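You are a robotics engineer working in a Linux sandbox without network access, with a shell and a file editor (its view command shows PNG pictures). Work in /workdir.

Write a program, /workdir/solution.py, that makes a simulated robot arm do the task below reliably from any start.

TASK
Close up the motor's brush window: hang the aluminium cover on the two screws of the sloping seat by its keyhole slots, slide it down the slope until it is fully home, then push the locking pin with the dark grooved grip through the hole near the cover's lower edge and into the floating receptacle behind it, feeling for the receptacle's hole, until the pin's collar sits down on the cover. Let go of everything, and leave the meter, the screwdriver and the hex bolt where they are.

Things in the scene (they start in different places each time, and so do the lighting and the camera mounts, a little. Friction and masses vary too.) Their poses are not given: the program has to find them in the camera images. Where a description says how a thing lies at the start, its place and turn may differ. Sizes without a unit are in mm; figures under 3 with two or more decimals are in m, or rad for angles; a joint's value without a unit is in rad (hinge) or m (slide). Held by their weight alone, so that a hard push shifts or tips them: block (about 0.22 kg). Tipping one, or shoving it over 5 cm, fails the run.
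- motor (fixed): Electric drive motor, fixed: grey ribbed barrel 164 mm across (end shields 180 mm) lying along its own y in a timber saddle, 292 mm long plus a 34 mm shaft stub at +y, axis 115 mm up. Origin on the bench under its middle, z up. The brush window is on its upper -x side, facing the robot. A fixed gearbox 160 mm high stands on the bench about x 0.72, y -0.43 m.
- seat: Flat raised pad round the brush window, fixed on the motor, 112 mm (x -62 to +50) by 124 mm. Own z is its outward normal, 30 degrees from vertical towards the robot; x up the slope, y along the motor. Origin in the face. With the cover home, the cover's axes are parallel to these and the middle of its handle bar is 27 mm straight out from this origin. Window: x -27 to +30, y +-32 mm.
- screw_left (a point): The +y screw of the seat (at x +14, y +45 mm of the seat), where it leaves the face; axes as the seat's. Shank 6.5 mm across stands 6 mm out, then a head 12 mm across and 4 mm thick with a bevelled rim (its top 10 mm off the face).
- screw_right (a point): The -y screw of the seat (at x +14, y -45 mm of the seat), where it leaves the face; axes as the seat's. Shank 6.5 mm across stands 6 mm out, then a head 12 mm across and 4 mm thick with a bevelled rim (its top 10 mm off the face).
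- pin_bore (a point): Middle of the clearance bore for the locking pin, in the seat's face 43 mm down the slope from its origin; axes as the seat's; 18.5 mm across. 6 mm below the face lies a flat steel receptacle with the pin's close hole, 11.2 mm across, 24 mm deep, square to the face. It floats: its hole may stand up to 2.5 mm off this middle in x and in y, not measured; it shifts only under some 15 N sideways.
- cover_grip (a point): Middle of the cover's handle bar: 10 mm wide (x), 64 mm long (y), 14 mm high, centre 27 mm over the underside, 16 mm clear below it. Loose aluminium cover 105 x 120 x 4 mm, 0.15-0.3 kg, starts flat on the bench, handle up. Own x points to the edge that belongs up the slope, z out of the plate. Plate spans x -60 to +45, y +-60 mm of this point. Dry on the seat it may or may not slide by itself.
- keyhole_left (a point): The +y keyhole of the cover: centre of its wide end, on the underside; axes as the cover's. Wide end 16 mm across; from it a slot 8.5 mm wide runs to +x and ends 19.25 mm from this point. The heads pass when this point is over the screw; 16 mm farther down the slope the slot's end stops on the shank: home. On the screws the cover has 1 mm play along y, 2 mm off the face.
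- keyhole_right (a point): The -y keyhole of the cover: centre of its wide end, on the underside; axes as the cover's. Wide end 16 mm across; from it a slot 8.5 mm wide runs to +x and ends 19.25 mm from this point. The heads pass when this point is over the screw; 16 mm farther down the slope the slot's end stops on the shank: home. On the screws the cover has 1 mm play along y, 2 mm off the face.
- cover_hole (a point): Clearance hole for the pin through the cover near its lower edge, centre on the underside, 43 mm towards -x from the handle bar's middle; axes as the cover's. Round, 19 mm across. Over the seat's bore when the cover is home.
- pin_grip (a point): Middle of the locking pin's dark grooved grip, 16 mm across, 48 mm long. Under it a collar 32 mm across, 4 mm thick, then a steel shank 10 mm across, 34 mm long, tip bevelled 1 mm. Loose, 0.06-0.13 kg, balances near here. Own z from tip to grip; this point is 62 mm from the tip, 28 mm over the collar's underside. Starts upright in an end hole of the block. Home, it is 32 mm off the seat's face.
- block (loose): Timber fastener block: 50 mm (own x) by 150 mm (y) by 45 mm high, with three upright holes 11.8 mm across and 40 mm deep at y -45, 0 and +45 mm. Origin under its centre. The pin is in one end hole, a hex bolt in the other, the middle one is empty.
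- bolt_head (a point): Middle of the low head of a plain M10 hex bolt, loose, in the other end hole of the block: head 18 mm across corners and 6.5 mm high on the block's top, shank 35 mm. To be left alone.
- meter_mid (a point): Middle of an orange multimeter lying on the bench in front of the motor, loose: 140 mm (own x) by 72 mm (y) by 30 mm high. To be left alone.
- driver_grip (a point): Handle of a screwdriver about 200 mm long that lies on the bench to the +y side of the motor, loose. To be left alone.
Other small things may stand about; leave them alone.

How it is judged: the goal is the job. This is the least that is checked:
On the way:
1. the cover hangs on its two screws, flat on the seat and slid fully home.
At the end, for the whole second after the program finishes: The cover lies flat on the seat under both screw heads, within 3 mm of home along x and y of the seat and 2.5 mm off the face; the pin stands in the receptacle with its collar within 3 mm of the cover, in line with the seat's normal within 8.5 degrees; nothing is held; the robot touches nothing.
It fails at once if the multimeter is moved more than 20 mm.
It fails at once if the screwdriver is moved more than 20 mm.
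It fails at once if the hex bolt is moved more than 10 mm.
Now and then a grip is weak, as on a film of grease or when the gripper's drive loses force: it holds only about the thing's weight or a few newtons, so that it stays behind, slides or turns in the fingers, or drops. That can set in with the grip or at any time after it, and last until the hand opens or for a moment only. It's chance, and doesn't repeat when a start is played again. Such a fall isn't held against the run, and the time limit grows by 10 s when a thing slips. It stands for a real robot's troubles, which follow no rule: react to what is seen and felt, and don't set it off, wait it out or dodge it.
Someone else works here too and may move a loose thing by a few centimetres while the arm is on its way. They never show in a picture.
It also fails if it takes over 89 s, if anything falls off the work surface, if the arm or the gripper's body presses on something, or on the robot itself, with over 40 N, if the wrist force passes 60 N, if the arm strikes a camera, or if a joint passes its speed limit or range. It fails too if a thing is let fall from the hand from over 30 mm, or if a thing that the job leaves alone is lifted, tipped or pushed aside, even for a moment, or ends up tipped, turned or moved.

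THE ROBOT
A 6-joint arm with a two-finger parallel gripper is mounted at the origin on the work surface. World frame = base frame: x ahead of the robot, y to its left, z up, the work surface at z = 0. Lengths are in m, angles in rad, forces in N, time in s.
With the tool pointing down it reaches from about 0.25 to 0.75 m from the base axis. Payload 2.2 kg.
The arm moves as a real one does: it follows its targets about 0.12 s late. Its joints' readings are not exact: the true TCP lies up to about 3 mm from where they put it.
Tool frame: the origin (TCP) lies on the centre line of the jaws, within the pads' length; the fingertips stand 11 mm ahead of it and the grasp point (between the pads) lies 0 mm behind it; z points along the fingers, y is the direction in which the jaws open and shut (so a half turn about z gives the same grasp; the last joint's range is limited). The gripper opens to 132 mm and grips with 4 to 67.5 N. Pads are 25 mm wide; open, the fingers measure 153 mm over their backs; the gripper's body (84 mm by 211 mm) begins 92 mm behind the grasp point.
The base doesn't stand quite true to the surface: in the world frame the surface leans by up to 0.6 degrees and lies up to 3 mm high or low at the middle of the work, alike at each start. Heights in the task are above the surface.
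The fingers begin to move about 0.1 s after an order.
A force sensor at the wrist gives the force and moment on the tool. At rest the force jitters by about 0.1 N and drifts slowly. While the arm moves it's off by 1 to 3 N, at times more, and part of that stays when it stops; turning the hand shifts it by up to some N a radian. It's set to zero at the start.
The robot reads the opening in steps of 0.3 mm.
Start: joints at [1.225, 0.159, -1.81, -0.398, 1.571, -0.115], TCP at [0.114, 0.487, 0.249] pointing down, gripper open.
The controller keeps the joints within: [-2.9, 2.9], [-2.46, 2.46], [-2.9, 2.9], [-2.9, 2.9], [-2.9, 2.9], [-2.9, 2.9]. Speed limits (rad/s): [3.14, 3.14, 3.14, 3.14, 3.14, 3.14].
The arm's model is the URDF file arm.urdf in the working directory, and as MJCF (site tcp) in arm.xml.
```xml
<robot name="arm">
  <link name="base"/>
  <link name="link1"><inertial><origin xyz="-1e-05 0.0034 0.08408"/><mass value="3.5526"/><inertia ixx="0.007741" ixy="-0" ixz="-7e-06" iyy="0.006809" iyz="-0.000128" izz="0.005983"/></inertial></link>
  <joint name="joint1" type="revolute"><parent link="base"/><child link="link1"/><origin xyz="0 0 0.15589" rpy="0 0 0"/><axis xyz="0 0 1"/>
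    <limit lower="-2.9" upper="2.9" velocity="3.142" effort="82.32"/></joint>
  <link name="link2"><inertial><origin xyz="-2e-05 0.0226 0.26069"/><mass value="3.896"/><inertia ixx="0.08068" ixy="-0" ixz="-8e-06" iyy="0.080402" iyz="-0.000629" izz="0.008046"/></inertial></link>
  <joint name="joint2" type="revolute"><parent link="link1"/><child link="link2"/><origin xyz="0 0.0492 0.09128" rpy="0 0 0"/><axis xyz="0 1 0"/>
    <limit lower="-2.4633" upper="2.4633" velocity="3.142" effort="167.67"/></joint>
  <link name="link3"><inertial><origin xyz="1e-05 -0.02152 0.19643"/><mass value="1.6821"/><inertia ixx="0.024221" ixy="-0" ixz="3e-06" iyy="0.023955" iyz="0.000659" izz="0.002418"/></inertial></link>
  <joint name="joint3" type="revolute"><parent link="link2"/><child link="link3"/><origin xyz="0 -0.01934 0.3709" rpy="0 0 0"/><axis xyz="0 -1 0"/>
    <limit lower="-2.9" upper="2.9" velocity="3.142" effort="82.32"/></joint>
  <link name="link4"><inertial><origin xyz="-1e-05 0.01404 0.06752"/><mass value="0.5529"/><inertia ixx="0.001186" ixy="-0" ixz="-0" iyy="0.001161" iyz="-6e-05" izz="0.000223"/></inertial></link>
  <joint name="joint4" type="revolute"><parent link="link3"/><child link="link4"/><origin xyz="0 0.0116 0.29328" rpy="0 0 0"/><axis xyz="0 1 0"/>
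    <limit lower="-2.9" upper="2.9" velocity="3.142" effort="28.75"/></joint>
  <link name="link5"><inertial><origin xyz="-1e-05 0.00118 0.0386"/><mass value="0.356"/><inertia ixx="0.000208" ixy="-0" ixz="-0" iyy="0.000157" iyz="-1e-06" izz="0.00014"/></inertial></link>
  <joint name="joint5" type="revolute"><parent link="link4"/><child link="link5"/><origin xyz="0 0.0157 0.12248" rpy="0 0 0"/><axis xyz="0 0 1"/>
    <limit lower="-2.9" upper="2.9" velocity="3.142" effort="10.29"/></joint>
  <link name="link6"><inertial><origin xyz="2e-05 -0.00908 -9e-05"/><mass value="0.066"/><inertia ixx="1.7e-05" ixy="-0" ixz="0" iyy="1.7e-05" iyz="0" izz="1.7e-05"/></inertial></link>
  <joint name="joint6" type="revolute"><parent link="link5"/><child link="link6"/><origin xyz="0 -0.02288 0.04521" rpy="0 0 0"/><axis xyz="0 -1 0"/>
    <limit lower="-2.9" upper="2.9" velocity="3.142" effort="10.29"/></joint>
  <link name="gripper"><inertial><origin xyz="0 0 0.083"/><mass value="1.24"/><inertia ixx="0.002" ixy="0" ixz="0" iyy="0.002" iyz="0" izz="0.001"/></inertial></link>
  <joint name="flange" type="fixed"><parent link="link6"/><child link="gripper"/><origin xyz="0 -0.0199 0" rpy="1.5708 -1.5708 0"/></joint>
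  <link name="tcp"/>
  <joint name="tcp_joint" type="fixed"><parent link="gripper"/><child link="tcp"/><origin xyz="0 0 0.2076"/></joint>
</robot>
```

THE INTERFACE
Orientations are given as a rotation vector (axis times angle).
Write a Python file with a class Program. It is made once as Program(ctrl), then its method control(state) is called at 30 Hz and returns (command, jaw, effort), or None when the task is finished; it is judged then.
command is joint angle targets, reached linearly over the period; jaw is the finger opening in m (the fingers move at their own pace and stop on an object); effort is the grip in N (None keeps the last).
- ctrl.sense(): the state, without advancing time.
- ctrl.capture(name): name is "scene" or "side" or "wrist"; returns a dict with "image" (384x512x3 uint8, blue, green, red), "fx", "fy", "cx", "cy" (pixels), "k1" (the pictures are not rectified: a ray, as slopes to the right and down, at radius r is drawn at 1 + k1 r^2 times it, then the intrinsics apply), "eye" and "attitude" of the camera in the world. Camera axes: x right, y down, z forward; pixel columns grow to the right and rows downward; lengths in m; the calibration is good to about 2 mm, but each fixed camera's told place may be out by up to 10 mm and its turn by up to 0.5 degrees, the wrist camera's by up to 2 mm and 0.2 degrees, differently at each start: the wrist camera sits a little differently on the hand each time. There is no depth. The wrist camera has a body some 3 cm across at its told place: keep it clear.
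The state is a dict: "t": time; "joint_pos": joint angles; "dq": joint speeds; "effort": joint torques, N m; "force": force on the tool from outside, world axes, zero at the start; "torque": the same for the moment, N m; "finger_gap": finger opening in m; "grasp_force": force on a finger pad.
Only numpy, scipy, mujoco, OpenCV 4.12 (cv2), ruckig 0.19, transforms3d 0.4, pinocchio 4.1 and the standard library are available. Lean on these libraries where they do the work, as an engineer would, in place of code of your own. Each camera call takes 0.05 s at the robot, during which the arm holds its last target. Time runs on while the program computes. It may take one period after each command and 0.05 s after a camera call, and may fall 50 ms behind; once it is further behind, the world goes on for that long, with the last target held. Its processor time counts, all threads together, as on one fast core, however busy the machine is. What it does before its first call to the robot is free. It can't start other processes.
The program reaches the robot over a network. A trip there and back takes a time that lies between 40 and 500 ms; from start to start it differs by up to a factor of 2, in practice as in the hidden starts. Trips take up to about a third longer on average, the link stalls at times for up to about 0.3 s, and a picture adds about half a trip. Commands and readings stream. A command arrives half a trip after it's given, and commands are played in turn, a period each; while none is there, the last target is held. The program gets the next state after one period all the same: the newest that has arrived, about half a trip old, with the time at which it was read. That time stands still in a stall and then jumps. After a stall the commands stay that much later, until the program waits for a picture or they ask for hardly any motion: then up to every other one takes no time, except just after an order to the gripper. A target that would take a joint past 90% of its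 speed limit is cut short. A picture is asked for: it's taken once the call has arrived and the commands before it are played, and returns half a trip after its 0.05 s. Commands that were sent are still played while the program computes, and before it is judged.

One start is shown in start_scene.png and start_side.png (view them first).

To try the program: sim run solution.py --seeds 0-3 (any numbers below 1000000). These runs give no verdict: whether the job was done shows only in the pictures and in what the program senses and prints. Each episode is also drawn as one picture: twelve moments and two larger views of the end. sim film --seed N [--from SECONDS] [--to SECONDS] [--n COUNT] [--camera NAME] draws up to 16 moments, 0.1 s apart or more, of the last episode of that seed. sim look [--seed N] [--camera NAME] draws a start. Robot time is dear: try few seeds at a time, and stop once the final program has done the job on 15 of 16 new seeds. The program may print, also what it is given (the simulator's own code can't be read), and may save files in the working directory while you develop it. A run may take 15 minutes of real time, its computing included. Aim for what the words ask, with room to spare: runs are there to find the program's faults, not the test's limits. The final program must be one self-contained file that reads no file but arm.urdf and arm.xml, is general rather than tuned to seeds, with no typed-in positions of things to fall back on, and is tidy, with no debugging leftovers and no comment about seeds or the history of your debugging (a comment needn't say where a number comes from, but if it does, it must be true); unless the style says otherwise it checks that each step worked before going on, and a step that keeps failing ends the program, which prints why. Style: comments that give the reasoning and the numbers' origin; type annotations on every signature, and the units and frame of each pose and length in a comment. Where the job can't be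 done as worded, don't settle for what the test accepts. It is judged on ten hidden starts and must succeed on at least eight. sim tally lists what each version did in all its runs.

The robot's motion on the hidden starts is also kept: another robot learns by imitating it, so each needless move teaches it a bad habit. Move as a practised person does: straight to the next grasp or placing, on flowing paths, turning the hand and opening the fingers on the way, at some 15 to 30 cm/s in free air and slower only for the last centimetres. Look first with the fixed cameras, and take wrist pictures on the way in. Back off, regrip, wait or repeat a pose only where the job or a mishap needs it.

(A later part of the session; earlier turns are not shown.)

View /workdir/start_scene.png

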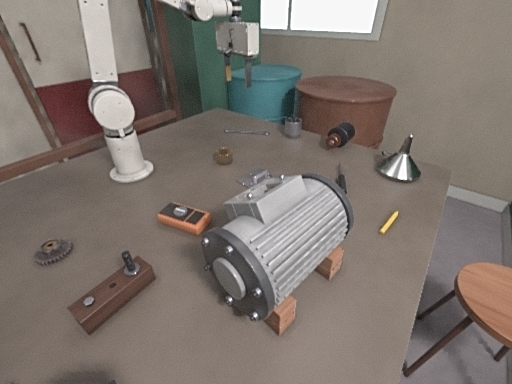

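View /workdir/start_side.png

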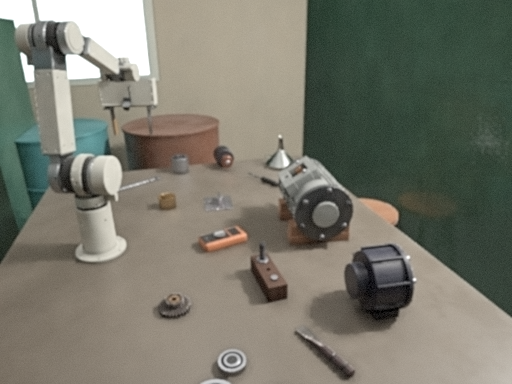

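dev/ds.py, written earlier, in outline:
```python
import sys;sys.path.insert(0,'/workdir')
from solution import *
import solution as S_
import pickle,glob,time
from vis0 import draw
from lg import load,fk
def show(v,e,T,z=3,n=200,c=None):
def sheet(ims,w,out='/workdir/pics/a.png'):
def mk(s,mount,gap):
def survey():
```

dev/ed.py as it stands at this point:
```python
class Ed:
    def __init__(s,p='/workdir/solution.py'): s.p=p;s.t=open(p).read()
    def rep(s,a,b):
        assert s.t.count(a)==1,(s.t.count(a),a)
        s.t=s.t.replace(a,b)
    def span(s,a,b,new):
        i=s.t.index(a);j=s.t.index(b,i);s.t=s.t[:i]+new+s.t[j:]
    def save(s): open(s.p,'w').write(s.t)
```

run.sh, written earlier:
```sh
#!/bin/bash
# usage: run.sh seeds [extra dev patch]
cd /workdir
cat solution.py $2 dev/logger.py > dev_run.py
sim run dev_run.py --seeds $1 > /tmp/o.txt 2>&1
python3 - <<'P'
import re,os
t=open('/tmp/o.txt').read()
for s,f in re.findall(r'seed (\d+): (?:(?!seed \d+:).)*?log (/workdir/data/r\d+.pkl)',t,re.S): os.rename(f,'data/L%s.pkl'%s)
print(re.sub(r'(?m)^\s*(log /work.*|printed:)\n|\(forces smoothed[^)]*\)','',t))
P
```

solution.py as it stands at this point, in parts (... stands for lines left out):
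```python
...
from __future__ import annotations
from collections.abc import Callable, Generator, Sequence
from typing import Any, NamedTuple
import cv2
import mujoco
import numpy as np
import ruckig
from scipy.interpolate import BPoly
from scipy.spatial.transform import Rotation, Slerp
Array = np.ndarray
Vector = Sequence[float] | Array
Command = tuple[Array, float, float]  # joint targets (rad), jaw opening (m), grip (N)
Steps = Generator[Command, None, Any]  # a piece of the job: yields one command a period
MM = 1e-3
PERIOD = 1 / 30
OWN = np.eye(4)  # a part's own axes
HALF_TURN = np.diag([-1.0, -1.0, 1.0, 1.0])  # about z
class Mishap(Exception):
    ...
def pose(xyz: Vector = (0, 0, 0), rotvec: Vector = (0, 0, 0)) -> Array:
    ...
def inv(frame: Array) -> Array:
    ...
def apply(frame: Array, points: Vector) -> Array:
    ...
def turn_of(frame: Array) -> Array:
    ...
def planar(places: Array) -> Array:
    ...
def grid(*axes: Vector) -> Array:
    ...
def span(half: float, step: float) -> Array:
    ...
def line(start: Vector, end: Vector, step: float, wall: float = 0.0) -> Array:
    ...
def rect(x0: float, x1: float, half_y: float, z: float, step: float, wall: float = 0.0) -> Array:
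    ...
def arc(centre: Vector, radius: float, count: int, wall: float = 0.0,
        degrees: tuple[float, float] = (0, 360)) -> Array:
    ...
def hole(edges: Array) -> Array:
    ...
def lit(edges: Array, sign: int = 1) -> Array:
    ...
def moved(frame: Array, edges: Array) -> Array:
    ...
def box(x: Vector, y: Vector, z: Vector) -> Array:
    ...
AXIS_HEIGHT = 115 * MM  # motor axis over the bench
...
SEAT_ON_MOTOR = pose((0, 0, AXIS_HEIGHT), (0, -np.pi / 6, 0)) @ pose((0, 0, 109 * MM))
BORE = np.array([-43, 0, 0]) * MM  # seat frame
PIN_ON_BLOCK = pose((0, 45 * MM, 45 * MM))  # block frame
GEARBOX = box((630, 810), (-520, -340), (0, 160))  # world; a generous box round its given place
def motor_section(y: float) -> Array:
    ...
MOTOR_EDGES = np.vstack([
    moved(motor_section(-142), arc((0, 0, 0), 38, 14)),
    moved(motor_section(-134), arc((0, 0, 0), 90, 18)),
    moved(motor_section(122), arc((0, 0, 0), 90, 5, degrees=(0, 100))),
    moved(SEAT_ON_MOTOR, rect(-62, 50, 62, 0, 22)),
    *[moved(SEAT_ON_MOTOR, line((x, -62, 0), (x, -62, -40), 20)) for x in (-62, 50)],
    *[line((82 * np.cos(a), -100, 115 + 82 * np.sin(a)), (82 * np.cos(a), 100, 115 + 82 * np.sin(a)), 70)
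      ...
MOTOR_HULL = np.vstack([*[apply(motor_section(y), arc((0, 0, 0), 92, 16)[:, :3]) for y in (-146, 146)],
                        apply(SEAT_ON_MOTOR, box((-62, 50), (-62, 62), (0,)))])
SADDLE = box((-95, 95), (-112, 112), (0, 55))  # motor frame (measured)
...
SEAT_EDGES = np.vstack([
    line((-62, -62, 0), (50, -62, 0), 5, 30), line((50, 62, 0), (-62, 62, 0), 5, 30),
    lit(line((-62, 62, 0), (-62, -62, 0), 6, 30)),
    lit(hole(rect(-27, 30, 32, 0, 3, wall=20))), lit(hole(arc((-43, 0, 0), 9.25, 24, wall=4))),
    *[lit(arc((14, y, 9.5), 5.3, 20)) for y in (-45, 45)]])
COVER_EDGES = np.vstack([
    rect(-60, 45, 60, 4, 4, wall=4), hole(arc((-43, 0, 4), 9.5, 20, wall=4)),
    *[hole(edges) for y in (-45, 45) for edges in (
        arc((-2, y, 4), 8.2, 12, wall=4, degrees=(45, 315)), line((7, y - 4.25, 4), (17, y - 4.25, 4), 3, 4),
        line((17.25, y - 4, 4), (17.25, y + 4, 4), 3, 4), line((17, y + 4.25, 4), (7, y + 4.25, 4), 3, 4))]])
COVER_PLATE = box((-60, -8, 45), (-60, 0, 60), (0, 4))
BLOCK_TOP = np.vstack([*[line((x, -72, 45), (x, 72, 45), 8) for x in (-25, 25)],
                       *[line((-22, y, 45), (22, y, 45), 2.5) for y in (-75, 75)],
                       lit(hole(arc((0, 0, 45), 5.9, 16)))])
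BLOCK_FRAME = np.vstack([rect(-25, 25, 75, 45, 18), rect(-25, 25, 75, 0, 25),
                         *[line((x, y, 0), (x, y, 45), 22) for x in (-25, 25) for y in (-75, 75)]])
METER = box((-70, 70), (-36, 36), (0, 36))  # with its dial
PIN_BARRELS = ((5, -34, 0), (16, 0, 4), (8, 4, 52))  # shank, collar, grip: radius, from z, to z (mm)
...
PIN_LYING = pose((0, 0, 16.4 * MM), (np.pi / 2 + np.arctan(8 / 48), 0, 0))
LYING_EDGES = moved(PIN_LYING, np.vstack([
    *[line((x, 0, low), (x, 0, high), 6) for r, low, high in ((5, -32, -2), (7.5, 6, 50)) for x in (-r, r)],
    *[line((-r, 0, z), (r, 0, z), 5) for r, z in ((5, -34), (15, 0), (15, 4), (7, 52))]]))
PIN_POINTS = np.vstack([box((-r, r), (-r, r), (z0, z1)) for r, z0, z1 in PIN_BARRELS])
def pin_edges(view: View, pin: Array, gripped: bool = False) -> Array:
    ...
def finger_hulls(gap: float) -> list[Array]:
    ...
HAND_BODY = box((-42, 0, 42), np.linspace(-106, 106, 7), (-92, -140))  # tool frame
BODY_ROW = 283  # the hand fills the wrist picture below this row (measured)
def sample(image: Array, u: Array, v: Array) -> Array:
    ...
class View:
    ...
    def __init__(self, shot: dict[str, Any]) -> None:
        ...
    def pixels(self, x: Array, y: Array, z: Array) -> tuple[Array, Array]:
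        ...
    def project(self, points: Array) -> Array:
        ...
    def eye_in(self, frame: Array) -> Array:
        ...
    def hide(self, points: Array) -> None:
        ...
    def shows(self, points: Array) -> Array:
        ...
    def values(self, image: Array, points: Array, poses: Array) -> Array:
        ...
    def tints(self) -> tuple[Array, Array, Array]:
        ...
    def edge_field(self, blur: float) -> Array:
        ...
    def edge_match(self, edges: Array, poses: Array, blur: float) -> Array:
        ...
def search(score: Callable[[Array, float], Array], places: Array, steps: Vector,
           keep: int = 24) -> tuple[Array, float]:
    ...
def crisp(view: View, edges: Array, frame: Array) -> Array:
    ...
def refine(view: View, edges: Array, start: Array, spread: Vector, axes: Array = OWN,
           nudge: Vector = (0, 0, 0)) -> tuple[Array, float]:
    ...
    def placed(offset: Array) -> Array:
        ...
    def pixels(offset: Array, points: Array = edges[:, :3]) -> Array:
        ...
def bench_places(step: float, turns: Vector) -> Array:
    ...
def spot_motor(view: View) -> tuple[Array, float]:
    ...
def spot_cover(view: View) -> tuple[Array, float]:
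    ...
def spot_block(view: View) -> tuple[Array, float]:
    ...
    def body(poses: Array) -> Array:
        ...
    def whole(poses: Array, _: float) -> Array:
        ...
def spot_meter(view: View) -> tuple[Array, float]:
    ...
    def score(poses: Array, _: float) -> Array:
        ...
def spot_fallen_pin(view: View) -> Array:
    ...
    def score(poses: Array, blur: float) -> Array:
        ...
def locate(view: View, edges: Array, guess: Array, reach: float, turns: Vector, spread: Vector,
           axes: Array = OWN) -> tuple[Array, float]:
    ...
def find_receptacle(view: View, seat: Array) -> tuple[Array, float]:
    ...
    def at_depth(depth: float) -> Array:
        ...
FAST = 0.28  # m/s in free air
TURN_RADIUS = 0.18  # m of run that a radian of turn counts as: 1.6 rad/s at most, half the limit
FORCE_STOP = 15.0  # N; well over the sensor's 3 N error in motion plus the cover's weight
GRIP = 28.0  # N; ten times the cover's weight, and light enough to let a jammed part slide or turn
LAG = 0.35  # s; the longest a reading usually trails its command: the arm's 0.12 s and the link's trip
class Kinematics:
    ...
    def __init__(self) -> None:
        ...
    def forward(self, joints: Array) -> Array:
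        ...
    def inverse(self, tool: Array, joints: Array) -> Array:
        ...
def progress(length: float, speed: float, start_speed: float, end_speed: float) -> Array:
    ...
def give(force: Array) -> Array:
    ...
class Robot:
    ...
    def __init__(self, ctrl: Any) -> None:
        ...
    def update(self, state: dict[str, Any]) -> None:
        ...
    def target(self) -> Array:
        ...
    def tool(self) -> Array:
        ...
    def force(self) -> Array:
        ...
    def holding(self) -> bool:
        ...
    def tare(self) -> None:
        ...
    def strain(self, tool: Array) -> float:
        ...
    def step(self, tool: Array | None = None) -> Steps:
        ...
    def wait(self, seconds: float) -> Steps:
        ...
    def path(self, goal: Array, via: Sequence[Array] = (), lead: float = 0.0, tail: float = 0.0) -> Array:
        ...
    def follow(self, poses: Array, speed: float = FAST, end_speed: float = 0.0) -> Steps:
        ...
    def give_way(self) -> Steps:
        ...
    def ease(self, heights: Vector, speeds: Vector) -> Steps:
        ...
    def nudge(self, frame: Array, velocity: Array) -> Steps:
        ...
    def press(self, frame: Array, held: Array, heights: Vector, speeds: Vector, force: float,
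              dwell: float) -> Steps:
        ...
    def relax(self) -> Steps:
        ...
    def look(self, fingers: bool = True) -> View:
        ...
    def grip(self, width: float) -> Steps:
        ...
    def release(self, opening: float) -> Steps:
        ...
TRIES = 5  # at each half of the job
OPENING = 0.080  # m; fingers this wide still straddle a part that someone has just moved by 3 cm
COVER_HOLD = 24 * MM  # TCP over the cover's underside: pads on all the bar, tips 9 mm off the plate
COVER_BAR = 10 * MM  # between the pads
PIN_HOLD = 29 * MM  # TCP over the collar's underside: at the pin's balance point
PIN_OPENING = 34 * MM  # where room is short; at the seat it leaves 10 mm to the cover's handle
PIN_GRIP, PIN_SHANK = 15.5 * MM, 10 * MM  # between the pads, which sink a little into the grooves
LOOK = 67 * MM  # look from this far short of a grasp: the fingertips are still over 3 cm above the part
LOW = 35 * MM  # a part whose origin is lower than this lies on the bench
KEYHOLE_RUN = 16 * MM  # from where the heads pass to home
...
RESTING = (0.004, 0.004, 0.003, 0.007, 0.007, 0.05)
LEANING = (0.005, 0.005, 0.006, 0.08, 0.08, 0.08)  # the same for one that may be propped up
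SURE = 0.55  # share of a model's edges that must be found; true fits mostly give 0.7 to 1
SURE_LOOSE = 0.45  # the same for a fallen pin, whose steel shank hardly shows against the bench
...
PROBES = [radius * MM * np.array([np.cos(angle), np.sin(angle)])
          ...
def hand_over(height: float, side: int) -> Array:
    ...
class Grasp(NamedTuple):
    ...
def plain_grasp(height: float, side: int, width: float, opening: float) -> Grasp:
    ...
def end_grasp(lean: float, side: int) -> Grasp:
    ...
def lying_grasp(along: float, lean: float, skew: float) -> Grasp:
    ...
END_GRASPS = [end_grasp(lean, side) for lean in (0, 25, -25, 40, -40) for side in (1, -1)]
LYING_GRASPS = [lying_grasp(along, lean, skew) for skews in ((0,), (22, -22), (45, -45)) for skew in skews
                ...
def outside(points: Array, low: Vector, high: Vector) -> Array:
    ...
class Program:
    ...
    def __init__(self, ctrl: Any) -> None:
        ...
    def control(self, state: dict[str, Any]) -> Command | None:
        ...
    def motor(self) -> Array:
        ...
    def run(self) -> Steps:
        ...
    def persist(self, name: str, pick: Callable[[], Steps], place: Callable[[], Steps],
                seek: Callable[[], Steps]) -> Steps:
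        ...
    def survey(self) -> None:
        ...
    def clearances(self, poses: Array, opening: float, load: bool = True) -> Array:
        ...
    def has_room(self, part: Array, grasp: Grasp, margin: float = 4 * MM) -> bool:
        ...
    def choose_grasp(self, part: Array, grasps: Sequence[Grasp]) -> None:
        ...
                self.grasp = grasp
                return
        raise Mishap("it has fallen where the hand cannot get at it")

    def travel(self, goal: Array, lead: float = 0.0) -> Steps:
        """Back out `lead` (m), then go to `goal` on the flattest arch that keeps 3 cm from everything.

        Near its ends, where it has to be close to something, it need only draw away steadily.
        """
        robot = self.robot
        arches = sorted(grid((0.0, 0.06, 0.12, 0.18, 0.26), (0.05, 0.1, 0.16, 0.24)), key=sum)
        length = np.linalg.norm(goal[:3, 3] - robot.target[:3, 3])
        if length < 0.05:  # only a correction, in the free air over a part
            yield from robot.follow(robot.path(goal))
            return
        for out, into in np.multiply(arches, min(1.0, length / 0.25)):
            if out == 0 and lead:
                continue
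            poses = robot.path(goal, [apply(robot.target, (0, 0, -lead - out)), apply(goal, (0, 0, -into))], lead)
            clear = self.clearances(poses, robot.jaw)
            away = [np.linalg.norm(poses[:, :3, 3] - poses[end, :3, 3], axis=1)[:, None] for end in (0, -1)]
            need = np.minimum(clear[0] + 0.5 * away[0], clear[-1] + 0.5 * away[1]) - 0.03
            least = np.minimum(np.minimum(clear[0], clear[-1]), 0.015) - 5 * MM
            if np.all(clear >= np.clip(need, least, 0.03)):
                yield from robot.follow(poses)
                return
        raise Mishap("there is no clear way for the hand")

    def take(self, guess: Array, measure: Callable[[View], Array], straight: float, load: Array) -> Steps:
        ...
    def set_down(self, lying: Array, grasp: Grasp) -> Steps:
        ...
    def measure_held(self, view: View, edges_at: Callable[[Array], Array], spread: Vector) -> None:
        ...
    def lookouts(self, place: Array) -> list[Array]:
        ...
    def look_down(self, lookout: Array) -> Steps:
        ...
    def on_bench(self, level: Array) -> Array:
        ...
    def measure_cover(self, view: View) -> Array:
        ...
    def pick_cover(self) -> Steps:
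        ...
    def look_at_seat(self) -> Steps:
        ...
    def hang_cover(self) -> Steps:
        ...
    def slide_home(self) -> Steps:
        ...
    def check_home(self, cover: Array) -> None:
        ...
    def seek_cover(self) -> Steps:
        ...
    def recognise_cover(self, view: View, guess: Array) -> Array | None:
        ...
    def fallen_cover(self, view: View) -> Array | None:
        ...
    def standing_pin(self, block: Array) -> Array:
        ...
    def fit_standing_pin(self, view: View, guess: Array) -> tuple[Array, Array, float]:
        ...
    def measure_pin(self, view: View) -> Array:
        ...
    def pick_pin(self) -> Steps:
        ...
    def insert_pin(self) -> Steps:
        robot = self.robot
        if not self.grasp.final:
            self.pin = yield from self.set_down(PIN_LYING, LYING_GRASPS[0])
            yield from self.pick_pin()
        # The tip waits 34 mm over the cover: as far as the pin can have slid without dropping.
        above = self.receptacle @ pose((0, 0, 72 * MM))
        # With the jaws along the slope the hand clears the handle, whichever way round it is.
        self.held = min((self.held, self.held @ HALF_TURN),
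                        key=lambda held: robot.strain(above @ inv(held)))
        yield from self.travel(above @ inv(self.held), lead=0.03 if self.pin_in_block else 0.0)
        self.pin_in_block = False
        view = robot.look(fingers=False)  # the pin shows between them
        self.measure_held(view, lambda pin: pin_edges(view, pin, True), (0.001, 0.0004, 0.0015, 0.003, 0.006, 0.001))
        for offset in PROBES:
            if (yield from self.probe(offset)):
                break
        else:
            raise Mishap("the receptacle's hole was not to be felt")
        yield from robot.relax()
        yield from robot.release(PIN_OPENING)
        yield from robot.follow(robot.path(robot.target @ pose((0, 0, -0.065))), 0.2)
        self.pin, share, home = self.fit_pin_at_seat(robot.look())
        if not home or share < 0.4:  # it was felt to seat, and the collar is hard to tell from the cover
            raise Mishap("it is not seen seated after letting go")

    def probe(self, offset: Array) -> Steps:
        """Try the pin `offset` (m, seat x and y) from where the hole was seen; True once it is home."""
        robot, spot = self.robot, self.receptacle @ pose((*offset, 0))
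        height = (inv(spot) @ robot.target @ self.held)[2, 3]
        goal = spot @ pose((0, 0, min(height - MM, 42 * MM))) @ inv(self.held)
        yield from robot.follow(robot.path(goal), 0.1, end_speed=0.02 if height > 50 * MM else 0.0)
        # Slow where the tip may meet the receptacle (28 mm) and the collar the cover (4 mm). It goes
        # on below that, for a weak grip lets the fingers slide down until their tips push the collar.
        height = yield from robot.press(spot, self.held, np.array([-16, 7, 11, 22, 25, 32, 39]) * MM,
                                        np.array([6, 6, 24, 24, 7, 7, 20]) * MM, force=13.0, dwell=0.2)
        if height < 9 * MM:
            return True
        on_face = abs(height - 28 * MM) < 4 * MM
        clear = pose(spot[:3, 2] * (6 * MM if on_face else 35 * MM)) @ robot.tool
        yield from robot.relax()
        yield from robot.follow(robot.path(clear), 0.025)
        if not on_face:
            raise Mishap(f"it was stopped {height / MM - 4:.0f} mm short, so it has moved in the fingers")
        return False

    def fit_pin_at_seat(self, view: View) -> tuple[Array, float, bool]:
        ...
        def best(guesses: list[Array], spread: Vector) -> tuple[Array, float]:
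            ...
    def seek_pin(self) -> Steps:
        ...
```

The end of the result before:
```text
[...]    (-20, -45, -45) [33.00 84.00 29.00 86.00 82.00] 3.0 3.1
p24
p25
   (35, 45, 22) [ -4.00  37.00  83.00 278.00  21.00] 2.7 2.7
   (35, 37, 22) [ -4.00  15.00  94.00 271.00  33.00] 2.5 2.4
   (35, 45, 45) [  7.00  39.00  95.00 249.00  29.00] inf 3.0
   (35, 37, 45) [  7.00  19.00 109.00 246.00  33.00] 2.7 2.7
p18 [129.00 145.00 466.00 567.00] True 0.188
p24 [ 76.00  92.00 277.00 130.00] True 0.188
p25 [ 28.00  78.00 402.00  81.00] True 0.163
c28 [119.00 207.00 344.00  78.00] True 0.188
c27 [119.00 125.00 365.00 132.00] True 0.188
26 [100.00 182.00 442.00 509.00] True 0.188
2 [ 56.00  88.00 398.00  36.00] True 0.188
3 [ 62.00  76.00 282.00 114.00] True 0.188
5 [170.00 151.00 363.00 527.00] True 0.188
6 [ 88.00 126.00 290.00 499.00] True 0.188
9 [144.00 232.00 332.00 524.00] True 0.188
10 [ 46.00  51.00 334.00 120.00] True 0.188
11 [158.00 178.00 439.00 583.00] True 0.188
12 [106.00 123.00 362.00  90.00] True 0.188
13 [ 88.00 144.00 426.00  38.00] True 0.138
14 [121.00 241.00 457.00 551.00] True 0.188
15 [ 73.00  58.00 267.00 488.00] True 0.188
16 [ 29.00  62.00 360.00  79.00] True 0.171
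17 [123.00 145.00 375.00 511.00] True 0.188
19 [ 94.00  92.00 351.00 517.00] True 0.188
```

```bash
cd /workdir && cat >> dev/spy.py <<'E'
_wrap('choose_grasp',lambda s,r:_L.append('@%s GRASP %s'%(_T(s),[('L',i) for i,g in enumerate(LYING_GRASPS) if g is s.grasp]+[('E',i) for i,g in enumerate(END_GRASPS) if g is s.grasp])))
_wrap('set_down',lambda s,r:_L.append('@%s set down'%_T(s)))
E
cat dev/spy.py dev/fault.py > dev/spyf.py; echo '["cover",1.2]' > dev/fault.json && dev/run.sh 27 dev/spyf.py; echo '["pin",2.0]' > dev/fault.json && dev/run.sh 18,25 dev/spyf.py
```

```text
seed 27: ran (14.93 s, 0.64 s of it while the program computed)
  peaks : {'wrist_N': 3.07, 'joint_speed': 0.52}; upsets: ['cover was moved 32 mm at 2.9 s']
    7.8 s, cover: it slipped out of the fingers
    13.2 s, cover: there is no clear way for the hand
    13.2 s, cover: there is no clear way for the hand
    13.2 s, cover: there is no clear way for the hand
    13.2 s, cover: there is no clear way for the hand
    Stopped: 5 tries with the cover failed; in the last, there is no clear way for the hand.
    @3.9 cover 383.8 -228.6 0.4 [0.96] | @5.1 cover 384.2 -228.7 1.0 [0.89] | @9.5 GRASP [('E', 1)] | @11.6 cover 537.1 -118.8 1.8 [0.27 0.74 0.44 1.00 1.00] | @12.7 cover 537.1 -118.6 1.4 [0.96] []
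seed 27 drawn, picture: /workdir/pics/film_52_27.png
1 run

seed 18: ran (28.13 s, 0.85 s of it while the program computed)
  peaks : {'wrist_N': 11.13, 'joint_speed': 0.63}; upsets: ['cover was moved 35 mm at 2.7 s']
    20.3 s, pin: it slipped out of the fingers
    26.3 s, pin: there is no clear way for the hand
    26.3 s, pin: there is no clear way for the hand
    26.3 s, pin: there is no clear way for the hand
    26.3 s, pin: there is no clear way for the hand
    Stopped: 5 tries with the pin failed; in the last, there is no clear way for the hand.
    @3.6 cover 468.5 322.4 1.3 [0.95] | @4.9 cover 468.0 322.7 2.1 [0.93] | held -0.4 -0.5 23.4 t-0.1 [0.90] | rec 1.8 -0.2 m0.91 | @7.6 seat z211.7 [0.66] | @10.9 press h-0.6 xy 16.9 0.2 F -0.8 0.4 5.6 | @12.5 slid -0.7 -0.7 -0.2 F 6.1 7.4 -0.2 | held -0.4 -0.7 22.7 t-0.2 [0.94] | home -0.7 -0.6 0.8 | @15.3 pin 389.3 -373.1 46.1 [0.78 0.52 0.89] | @16.5 pin 389.5 -373.1 47.3 [0.91 0.78 0.95] | @21.7 GRASP [('L', 4)] | @23.6 pin 544.5 -122.3 18.0 [0.75 0.65 0.66] | @24.7 pin 544.8 -122.4 18.8 [0.66 0.67] []
seed 25: ran (89.07 s, 0.66 s of it while the program computed)
  peaks : {'wrist_N': 44.35, 'joint_speed': 0.7}
    6.8 s, cover: it slipped out of the fingers
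    24.0 s, pin: it slipped out of the fingers
    62.8 s, pin: the receptacle's hole was not to be felt
    84.3 s, pin: it is not seen seated after letting go
    Done: the cover is home and the pin is seated.
    @4.2 cover 439.1 -258.5 1.7 [0.96] | @5.3 cover 439.5 -258.4 2.0 [0.98] | @7.0 GRASP [] | @8.0 cover 433.0 -258.7 1.9 [0.92 0.98] | @9.1 cover 433.4 -258.9 2.2 [0.96] | held 0.1 -2.3 23.4 t-0.0 [0.79] | rec 0.5 1.5 m0.73 | @11.8 seat z210.4 [0.79] | @15.1 press h-1.3 xy 16.8 -0.1 F -0.8 -0.1 5.0 | @16.6 slid 0.3 1.3 -0.2 F 6.1 0.6 -1.0 | held 0.1 -1.8 23.2 t0.0 [1.00] | home 0.6 1.2 0.4 | @19.2 pin 405.6 256.9 46.2 [0.83 0.70 0.93] | @20.4 pin 405.8 257.3 46.9 [0.84 0.75 0.94] | @25.3 GRASP [('L', 6)] | @28.3 pin 494.3 -20.6 15.3 [0.64 0.59 0.62] | @29.4 pin 494.3 -20.1 15.2 [0.73 0.72] | held 23.3 -1.7 26.6 t-46.7 [0.73] | @36.2 press h25.9 xy 1.3 0.1 F -1.6 1.0 21.8 | @38.3 press h25.8 xy 1.8 0.2 F -4.7 -0.5 22.0 | @40.5 press h25.8 xy 1.5 -1.0 F -3.1 2.7 22.0 | @42.7 press h25.7 xy 2.1 -0.6 F -2.0 -1.3 24.5 | @44.9 press h25.8 xy 1.8 0.1 F -2.8 -0.8 23.5 | @47.0 press h25.8 xy 1.7 -0.3 F -6.5 -0.1 18.1 | @49.1 press h25.9 xy 2.2 -1.2 F -2.1 -0.0 21.6 | @51.4 press h25.6 xy 2.3 -0.1 F -2.2 0.0 19.8 | @53.5 press h25.5 xy 1.8 -0.1 F -2.8 -0.9 21.1 | @55.6 press h25.7 xy 2.0 -1.0 F -1.5 -0.6 25.2 | @58.2 press h24.8 xy 4.2 -1.8 F -6.3 -1.1 45.5 | @60.2 press h25.1 xy 1.6 -1.4 F -3.9 0.3 25.9 | @62.3 press h25.3 xy 2.4 -0.2 F -6.9 -2.5 23.0 | held 22.1 -2.0 27.1 t-46.6 [0.77] | @66.3 press h25.9 xy 2.1 0.0 F -2.0 -0.8 18.3 | @68.5 press h25.8 xy 1.9 -0.2 F -2.3 -1.2 20.7 | @70.7 press h25.9 xy 1.3 -1.0 F -5.7 1.3 21.2 | @72.9 press h25.9 xy 2.0 -0.5 F -0.9 -0.6 23.2 | @75.0 press h25.9 xy 1.8 -0.1 F -1.7 -1.0 22.1 | @77.2 press h25.8 xy 1.7 -0.5 F -6.6 0.9 17.3 | @79.3 press h26.0 xy 1.7 -1.2 F -2.8 -0.1 19.5 | @83.2 press h3.2 xy 1.2 0.9 F -0.8 3.8 17.6 | final False -8.1 15.1 25.4 lean -21.5 -27.5 [0.69 0.76 0.15 0.19 0.23 0.24 0.28 0.29 0.31 0.27 0.25 0.36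 0.36 0.36 0.37 0.15 0.19 0.33 0.26] | final True -1.8 -0.0 3.8 lean -0.2 -5.6 [0.73 0.81] []
seed 18 drawn, picture: /workdir/pics/film_54_18.png
seed 25 drawn, picture: /workdir/pics/film_54_25.png
2 run
```

```bash
cd /workdir/dev && for s in 18 25 27; do cp ../data/L$s.pkl ../data/Lq$s.pkl; done; cat replay.py; cat > t14.py <<'E'
from ds import *
import solution
class C:
    def __init__(s,ev): s.ev=ev;s.i=0
    def nx(s,k):
        while s.ev[s.i][0]!=k: s.i+=1
        s.i+=1;return s.ev[s.i-1]
    def sense(s): return s.nx('sense')[1]
    def capture(s,n): return s.nx('cap')[2]
def replay(s,until=1e9):
    c=C(load(s));P=Program(c)
    while 1:
        st=c.nx('st')[1]
        if st['t']>until or P.control(st) is None: return P
if __name__=='__main__':
  tr=Program.travel
  def travel(self,goal,lead=0):
    try: yield from tr(self,goal,lead)
    except Mishap:
        r=self.robot;poses=r.path(goal,[apply(r.target,(0,0,-lead-.12)),apply(goal,(0,0,-.16))],lead)
        print(np.c_[poses[:,:3,3],self.clearances(poses,r.jaw)][::4]*1e3);raise SystemExit
  Program.travel=travel
  for s in ('q27','q18'):
    try: replay(s)
    except SystemExit: pass
E
OPENBLAS_NUM_THREADS=1 python3 t14.py
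```

```text
"""Replay a log through the current solution (valid while it asks for pictures in the same order)."""
from ds import *
class End(Exception): pass
class Ctrl:
    def __init__(s,ev): s.caps=[e for e in ev if e[0]=='cap'];s.sen=[e[1] for e in ev if e[0]=='sense']
    def sense(s): return s.sen.pop(0)
    def capture(s,n):
        if not s.caps: raise End
        e=s.caps.pop(0);assert e[1]==n;return e[2]
def replay(seed):
    ev=load(seed);p=S_.Program(Ctrl(ev))
    try:
        for e in ev:
            if e[0]=='st' and p.control(e[1]) is None: break
    except End: pass
    return p
[[605.27 -62.99 300.70 113.35  60.29 230.31 237.94 236.15]
 [589.04 -61.64 328.50 145.58  92.51 233.49 243.13 263.95]
 [578.57 -60.90 346.09 166.06 112.99 237.17 246.55 281.54]
 [569.46 -60.38 361.05 183.58 130.51 246.51 247.09 296.50]
 [561.80 -60.08 373.27 198.00 144.94 258.74 250.10 308.73]
 [555.67 -59.98 382.66 209.19 156.13 268.13 250.23 318.12]
 [551.17 -60.08 389.11 217.02 163.95 274.57 255.36 324.57]
 [548.39 -60.36 392.51 221.35 168.27 277.97 258.78 327.97]
 [547.40 -60.80 392.76 222.03 168.96 278.22 259.04 328.22]
 [548.30 -61.42 389.75 218.94 165.88 275.21 256.05 325.21]
 [551.18 -62.18 383.39 211.96 158.91 268.86 249.72 318.85]
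 [556.12 -63.08 373.55 200.94 147.90 259.03 247.24 309.02]
 [563.21 -64.12 360.15 185.75 132.72 246.33 244.33 295.62]
 [572.54 -65.27 343.08 166.27 113.25 241.58 242.43 278.55]
 [584.20 -66.54 322.23 142.34  89.34 239.58 238.48 257.70]
 [598.27 -67.90 297.49 113.85  60.85 237.01 234.39 232.96]]
[[527.92 -30.83 287.71 127.88  70.77 207.29 260.26 223.18]
 [505.18 -25.79 328.58 174.16 117.81 215.64 276.30 264.05]
 [496.07 -22.87 345.82 193.57 137.50 228.44 283.28 281.29]
 [488.97 -19.70 360.14 209.53 153.70 242.76 288.62 295.61]
 [483.85 -16.40 371.48 221.99 166.37 254.02 291.91 306.95]
 [480.66 -13.08 379.78 230.90 175.46 262.32 299.66 315.25]
 [479.38  -9.83 384.99 236.22 180.93 267.53 304.72 320.46]
 [479.98  -6.78 387.06 237.90 182.74 269.59 306.92 322.53]
 [482.42  -4.02 385.93 235.91 180.85 268.45 305.79 321.40]
 [486.67  -1.68 381.55 230.20 175.22 264.13 306.62 317.02]
 [492.70   0.15 373.86 220.73 165.80 256.43 308.44 309.33]
 [500.48   1.36 362.82 207.47 152.56 245.37 303.38 298.29]
 [509.97   1.82 348.36 190.38 135.45 240.84 303.34 283.83]
 [521.15   1.45 330.43 169.44 114.42 239.63 297.20 265.91]
 [533.97   0.12 308.99 144.62  89.45 238.29 289.61 244.47]
 [548.41  -2.27 283.97 115.92  60.47 232.15 270.79 219.45]]
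```

```bash
cd /workdir/dev && sed -i 's/    except Mishap:/    except Mishap as m:\n        if "clear way" not in str(m): raise/' t14.py && OPENBLAS_NUM_THREADS=1 python3 t14.py
```

```text
7.8 s, cover: it slipped out of the fingers
[[ 537.09 -118.80   27.75   19.72   23.82  206.61  111.24   57.43  -48.58]
 [ 535.98 -119.56   60.13   33.18    7.89  207.81  110.28   57.13  -16.20]
 [ 531.32 -122.87   81.25   35.89   12.50  213.03  106.18   55.92    4.92]
 [ 523.53 -128.44   99.85   40.57   15.46  221.94   99.54   54.03   23.52]
 [ 513.15 -135.87  115.71   47.01   11.44  234.15  102.99   53.38   39.38]
 [ 500.72 -144.77  128.62   54.97   25.95  245.25  114.89   66.30   52.30]
 [ 486.80 -154.75  138.37   64.27   42.80  256.06  125.79   76.05   62.05]
 [ 471.92 -165.41  144.75   74.67   56.80  268.44  137.92   82.44   68.44]
 [ 456.64 -176.37  147.56   85.89   62.18  282.04  138.81   85.26   71.26]
 [ 441.49 -187.24  146.58   97.55   78.00  296.38  153.22   84.29   70.29]
 [ 427.02 -197.61  141.61  109.17   90.47  310.87  148.15   79.33   65.33]
 [ 413.78 -207.11  132.43  123.26   98.50  324.84  140.51   70.16   56.16]
 [ 402.30 -215.34  118.84  124.19  105.37  337.63  134.96   56.58   42.58]
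 [ 393.15 -221.91  100.63  122.35  105.43  348.48  143.89   43.95   24.37]
 [ 386.85 -226.42   77.58  119.14  113.47  356.52  133.56   45.40    1.33]
 [ 383.96 -228.50   49.49  115.55  120.98  360.50  133.26   46.46  -26.76]]
20.3 s, pin: it slipped out of the fingers
[[ 514.03 -108.80   54.93    7.38   22.49   79.12  156.42   79.04  -13.97]
 [ 503.10 -100.21   84.71    8.41   25.00   99.69  167.56   79.90   15.70]
 [ 496.23  -82.22  103.31   15.96   22.46  118.17  175.50   75.49   33.68]
 [ 490.32  -54.85  118.89   26.37   22.76  137.11  186.26   76.18   47.86]
 [ 485.29  -19.91  131.38   39.63   36.44  159.89  221.14   81.61   57.95]
 [ 481.08   20.79  140.70   54.72   44.93  180.50  263.45   90.09   64.02]
 [ 477.61   65.43  146.78   71.50   56.01  226.64  313.12   99.53   66.81]
 [ 474.81  112.20  149.53   86.23   68.46  283.11  369.60  111.14   67.58]
 [ 472.61  159.27  148.88  105.58   85.06  344.30  430.80  122.43   66.96]
 [ 470.94  204.84  144.75  106.99  109.03  388.24  474.80  131.69   64.73]
 [ 469.72  247.09  137.06  108.43  138.36  428.58  515.16  141.91   60.10]
 [ 468.88  284.21  125.74  138.13  154.26  464.94  551.54  148.63   51.79]
 [ 468.35  314.38  110.69  154.63  169.48  494.94  581.56  164.26   39.03]
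 [ 468.06  335.78   91.86  171.19  184.08  516.36  603.01  181.24   21.66]
 [ 467.94  346.60   69.15  174.18  198.10  527.22  613.91  191.78   -0.19]
 [ 467.92  345.02   42.49  174.22  211.47  525.65  612.38  190.39  -26.44]]
```

```bash
cd /workdir/dev && cat > e4.py <<'E'
from ed import Ed
e=Ed()
e.rep('''        Near its ends, where it has to be close to something, it need only draw away steadily.
''','''        Near its ends, where it has to be close to something, it need only draw away steadily. From
        under the motor's flank that takes an arch that also bulges aside, towards the robot.
''')
e.rep("arches = sorted(grid((0.0, 0.06, 0.12, 0.18, 0.26), (0.05, 0.1, 0.16, 0.24)), key=sum)",
"""arches = sorted(grid((0.0, 0.06, 0.12, 0.18, 0.26), (0.05, 0.1, 0.16, 0.24), (0.0, 0.07, 0.14)),
                        key=lambda arch: (arch[2], arch.sum()))""")
e.rep("for out, into in np.multiply","for out, into, aside in np.multiply")
e.rep("""            poses = robot.path(goal, [apply(robot.target, (0, 0, -lead - out)), apply(goal, (0, 0, -into))], lead)
""","""            via = [apply(robot.target, (0, 0, -lead - out)), apply(goal, (0, 0, -into))]
            poses = robot.path(goal, [point - aside * self.motor[:3, 0] for point in via], lead)
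""")
e.save()
E
python3 e4.py; OPENBLAS_NUM_THREADS=1 python3 t14.py 2>&1 | tail -5; cat > t15.py <<'E'
from t14 import *
mh=Program.measure_held
ims=[]
def measure_held(self,view,f,sp):
    mh(self,view,f,sp)
    if self.load is PIN_POINTS:
        for h in finger_hulls(.0155): view.hide(apply(view.tool,h))
        pin=view.tool@self.held
        ims.append(show(view,pin_edges(view,pin,True),pin,z=4,n=150))
        view.hide(apply(pin,PIN_POINTS))
        c,q=locate(view,COVER_EDGES,self.cover,0.005,(0,),(0.004,0.004,0.004,.005,.005,.005))
        print((inv(self.cover)@c)[:3,3]*1e3,q,'pin',(inv(self.receptacle)@pin)[:3,3]*1e3, 'tool x in seat',(inv(self.seat)@view.tool)[:3,0],self.side)
        ims.append(show(view,COVER_EDGES,c,z=3,n=200))
        raise SystemExit
Program.measure_held=measure_held
for s in sys.argv[1].split(','):
  try: replay(s)
  except SystemExit: pass
sheet(ims,2)
E
OPENBLAS_NUM_THREADS=1 python3 t15.py q25,26
```

View /workdir/pics/a.png

```text
       ~~~~^^^^^^
  File "/workdir/dev/t14.py", line 6, in nx
    while s.ev[s.i][0]!=k: s.i+=1
          ~~~~^^^^^
IndexError: list index out of range
6.8 s, cover: it slipped out of the fingers
24.0 s, pin: it slipped out of the fingers
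[ 5.85 -4.02  3.34] 0.7706422018348624 pin [-2.48  0.96 74.07] tool x in seat [ 0.00 -0.58 -0.81] 1
13.9 s, cover: the wrist camera does not find it
Stopped: the fingers do not open.
```

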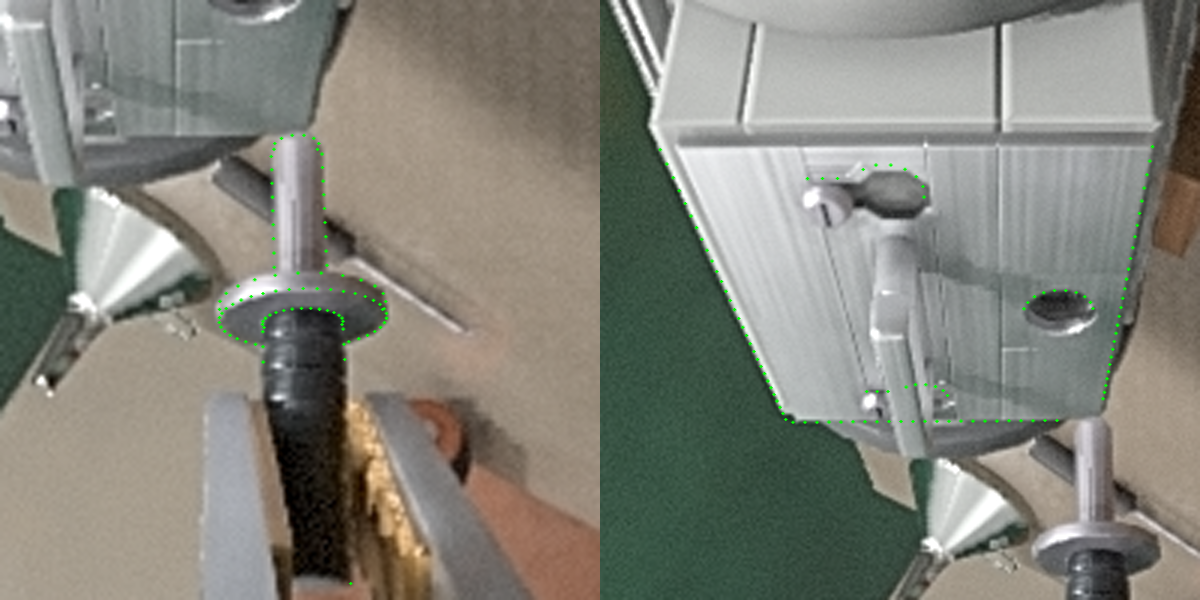

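```bash
cd /workdir/dev && cat > e5.py <<'E'
from ed import Ed
e=Ed()
e.rep('''        for offset in PROBES:
            if (yield''','''        if self.held[2, 2] > -0.9:
            self.resight_receptacle(view)
        for offset in PROBES:
            if (yield''')
e.rep('''    def probe(self''','''    def resight_receptacle(self, view: View) -> None:
        """Place the receptacle afresh, by the cover, for a hand that holds the pin at a slant.

        The errors of the mount and the joints cancel only while the hand is turned as it was when
        the hole was seen; otherwise they can add up to 6 mm (measured).
        """
        for hull in (*finger_hulls(PIN_GRIP), apply(self.held, PIN_POINTS)):
            view.hide(apply(view.tool, hull))
        before = self.seat @ pose((*(inv(self.seat) @ self.cover)[:2, 3], 0))
        cover, share = locate(view, COVER_EDGES, before, 0.005, (0,), (0.004, 0.004, 0.0003, 0.003, 0.003, 0.003))
        if share > SURE:
            shift = pose(cover[:3, 3] - before[:3, 3])
            self.seat, self.cover, self.receptacle = shift @ self.seat, shift @ self.cover, shift @ self.receptacle
        
    def probe(self'''.replace("        \n","\n"))
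e.save()
E
python3 e5.py; cat > t15.py <<'E'
from t14 import *
f=Program.resight_receptacle
def g(self,v):
    a=self.receptacle;f(self,v);print((inv(a)@self.receptacle)[:3,3]*1e3);raise SystemExit
Program.resight_receptacle=g
replay('q25')
E
OPENBLAS_NUM_THREADS=1 python3 t15.py; cd ..; cat >> dev/spy.py <<'E'
_wrap('resight_receptacle',lambda s,r:_L.append('resight %s'%_q()))
E
cat dev/spy.py dev/fault.py > dev/spyf.py; echo '["cover",1.2]' > dev/fault.json && dev/run.sh 27 dev/spyf.py; echo '["pin",2.0]' > dev/fault.json && dev/run.sh 18,25 dev/spyf.py
```

```text
6.8 s, cover: it slipped out of the fingers
24.0 s, pin: it slipped out of the fingers
[5.32 1.00 0.17]
seed 27: ran (42.78 s, 0.42 s of it while the program computed)
  peaks : {'wrist_N': 18.74, 'joint_speed': 0.52}; upsets: ['cover was moved 32 mm at 2.9 s']
    7.8 s, cover: it slipped out of the fingers
    Done: the cover is home and the pin is seated.
    @3.9 cover 383.8 -228.6 0.4 [0.98] | @5.0 cover 384.2 -228.6 1.0 [0.90] | @9.5 GRASP [('E', 5)] | @11.7 cover 543.5 -120.5 1.7 [0.23 0.73 0.51 1.00 0.99] | @12.8 cover 543.8 -120.4 1.8 [0.94] | @16.0 press h1.3 xy 0.3 -0.3 F -0.7 0.7 4.7 | @16.9 set down | @18.5 cover 384.8 -229.9 1.1 [0.98] | @19.5 cover 385.1 -230.0 1.0 [0.98] | held 0.2 0.7 24.3 t-0.1 [0.96] | rec -1.0 2.0 m0.87 | @22.4 seat z210.0 [0.86] | @25.5 press h-0.4 xy 16.7 -0.2 F -0.2 -0.0 5.2 | @27.0 slid 0.3 -0.8 0.6 F 6.5 -0.3 -1.0 | held 0.1 0.7 24.6 t-0.2 [0.98] | home 0.3 -0.9 0.9 | @29.2 pin 515.7 258.8 45.3 [0.80 0.69 0.91] | @30.3 pin 515.7 259.0 45.9 [0.77 0.72 0.82] | held -0.3 0.3 28.9 t0.1 [0.73] | @40.2 press h-7.7 xy 1.5 -0.0 F -5.5 -0.2 17.4 | final True -2.1 -0.4 4.0 lean -0.1 -5.5 [0.51 0.68] []
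seed 27 drawn, picture: /workdir/pics/film_55_27.png
1 run

seed 18: ran (48.48 s, 1.03 s of it while the program computed)
  peaks : {'wrist_N': 11.11, 'joint_speed': 0.69}; upsets: ['cover was moved 35 mm at 2.7 s']
    20.3 s, pin: it slipped out of the fingers
    26.7 s, pin: the wrist camera does not find it
    31.6 s, pin: the wrist camera does not find it
    41.1 s, pin: the fingers closed to 39.7 mm, not 10 mm
    Stopped: the pin is nowhere to be seen.
    @3.6 cover 468.5 322.4 1.3 [0.95] | @4.9 cover 468.0 322.7 2.1 [0.93] | held -0.4 -0.5 23.4 t-0.1 [0.90] | rec 1.8 -0.2 m0.91 | @7.6 seat z211.7 [0.66] | @10.9 press h-0.6 xy 16.9 0.2 F -0.9 0.2 5.6 | @12.5 slid -0.7 -0.7 -0.2 F 6.0 7.1 -0.5 | held -0.4 -0.7 22.6 t-0.2 [0.94] | home -0.7 -0.6 0.9 | @15.3 pin 389.3 -373.2 46.1 [0.74 0.54 0.89] | @16.5 pin 389.5 -373.0 47.2 [0.89 0.76 0.94] | @23.2 GRASP [('L', 23)] | @25.6 pin 549.6 -112.3 18.1 [0.31 0.72 0.62 0.54] | @29.2 GRASP [('L', 23)] | @35.5 GRASP [('L', 23)] | @37.8 pin 550.6 -112.9 17.7 [0.31 0.31 0.69 0.35 0.39 0.33 0.65 0.64 0.65] | @38.9 pin 550.8 -113.0 18.1 [0.57 0.59] [0.29 0.26 0.32]
seed 25: ran (22.94 s, 0.37 s of it while the program computed)
  peaks : {'wrist_N': 9.14, 'joint_speed': 0.7}
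    20.0 s, pin: it slipped out of the fingers
    Stopped: it has fallen where the hand cannot get at it.
    @4.1 cover 439.1 -258.5 1.7 [0.96] | @5.2 cover 439.5 -258.4 2.0 [0.98] | held 0.2 -2.4 23.2 t-0.0 [0.84] | rec 0.8 1.5 m0.70 | @8.0 seat z209.3 [0.72] | @11.1 press h-0.2 xy 16.7 -0.2 F -0.8 0.1 5.0 | @12.6 slid 0.3 1.4 1.3 F 6.1 -1.8 -1.1 | held 0.4 -2.1 23.0 t-0.0 [0.97] | home 0.6 1.6 1.8 | @15.2 pin 405.6 257.0 46.5 [0.83 0.69 0.91] | @16.4 pin 405.8 257.3 46.9 [0.86 0.76 0.97] [0.67]
seed 18 drawn, picture: /workdir/pics/film_57_18.png
seed 25 drawn, picture: /workdir/pics/film_57_25.png
2 run
```

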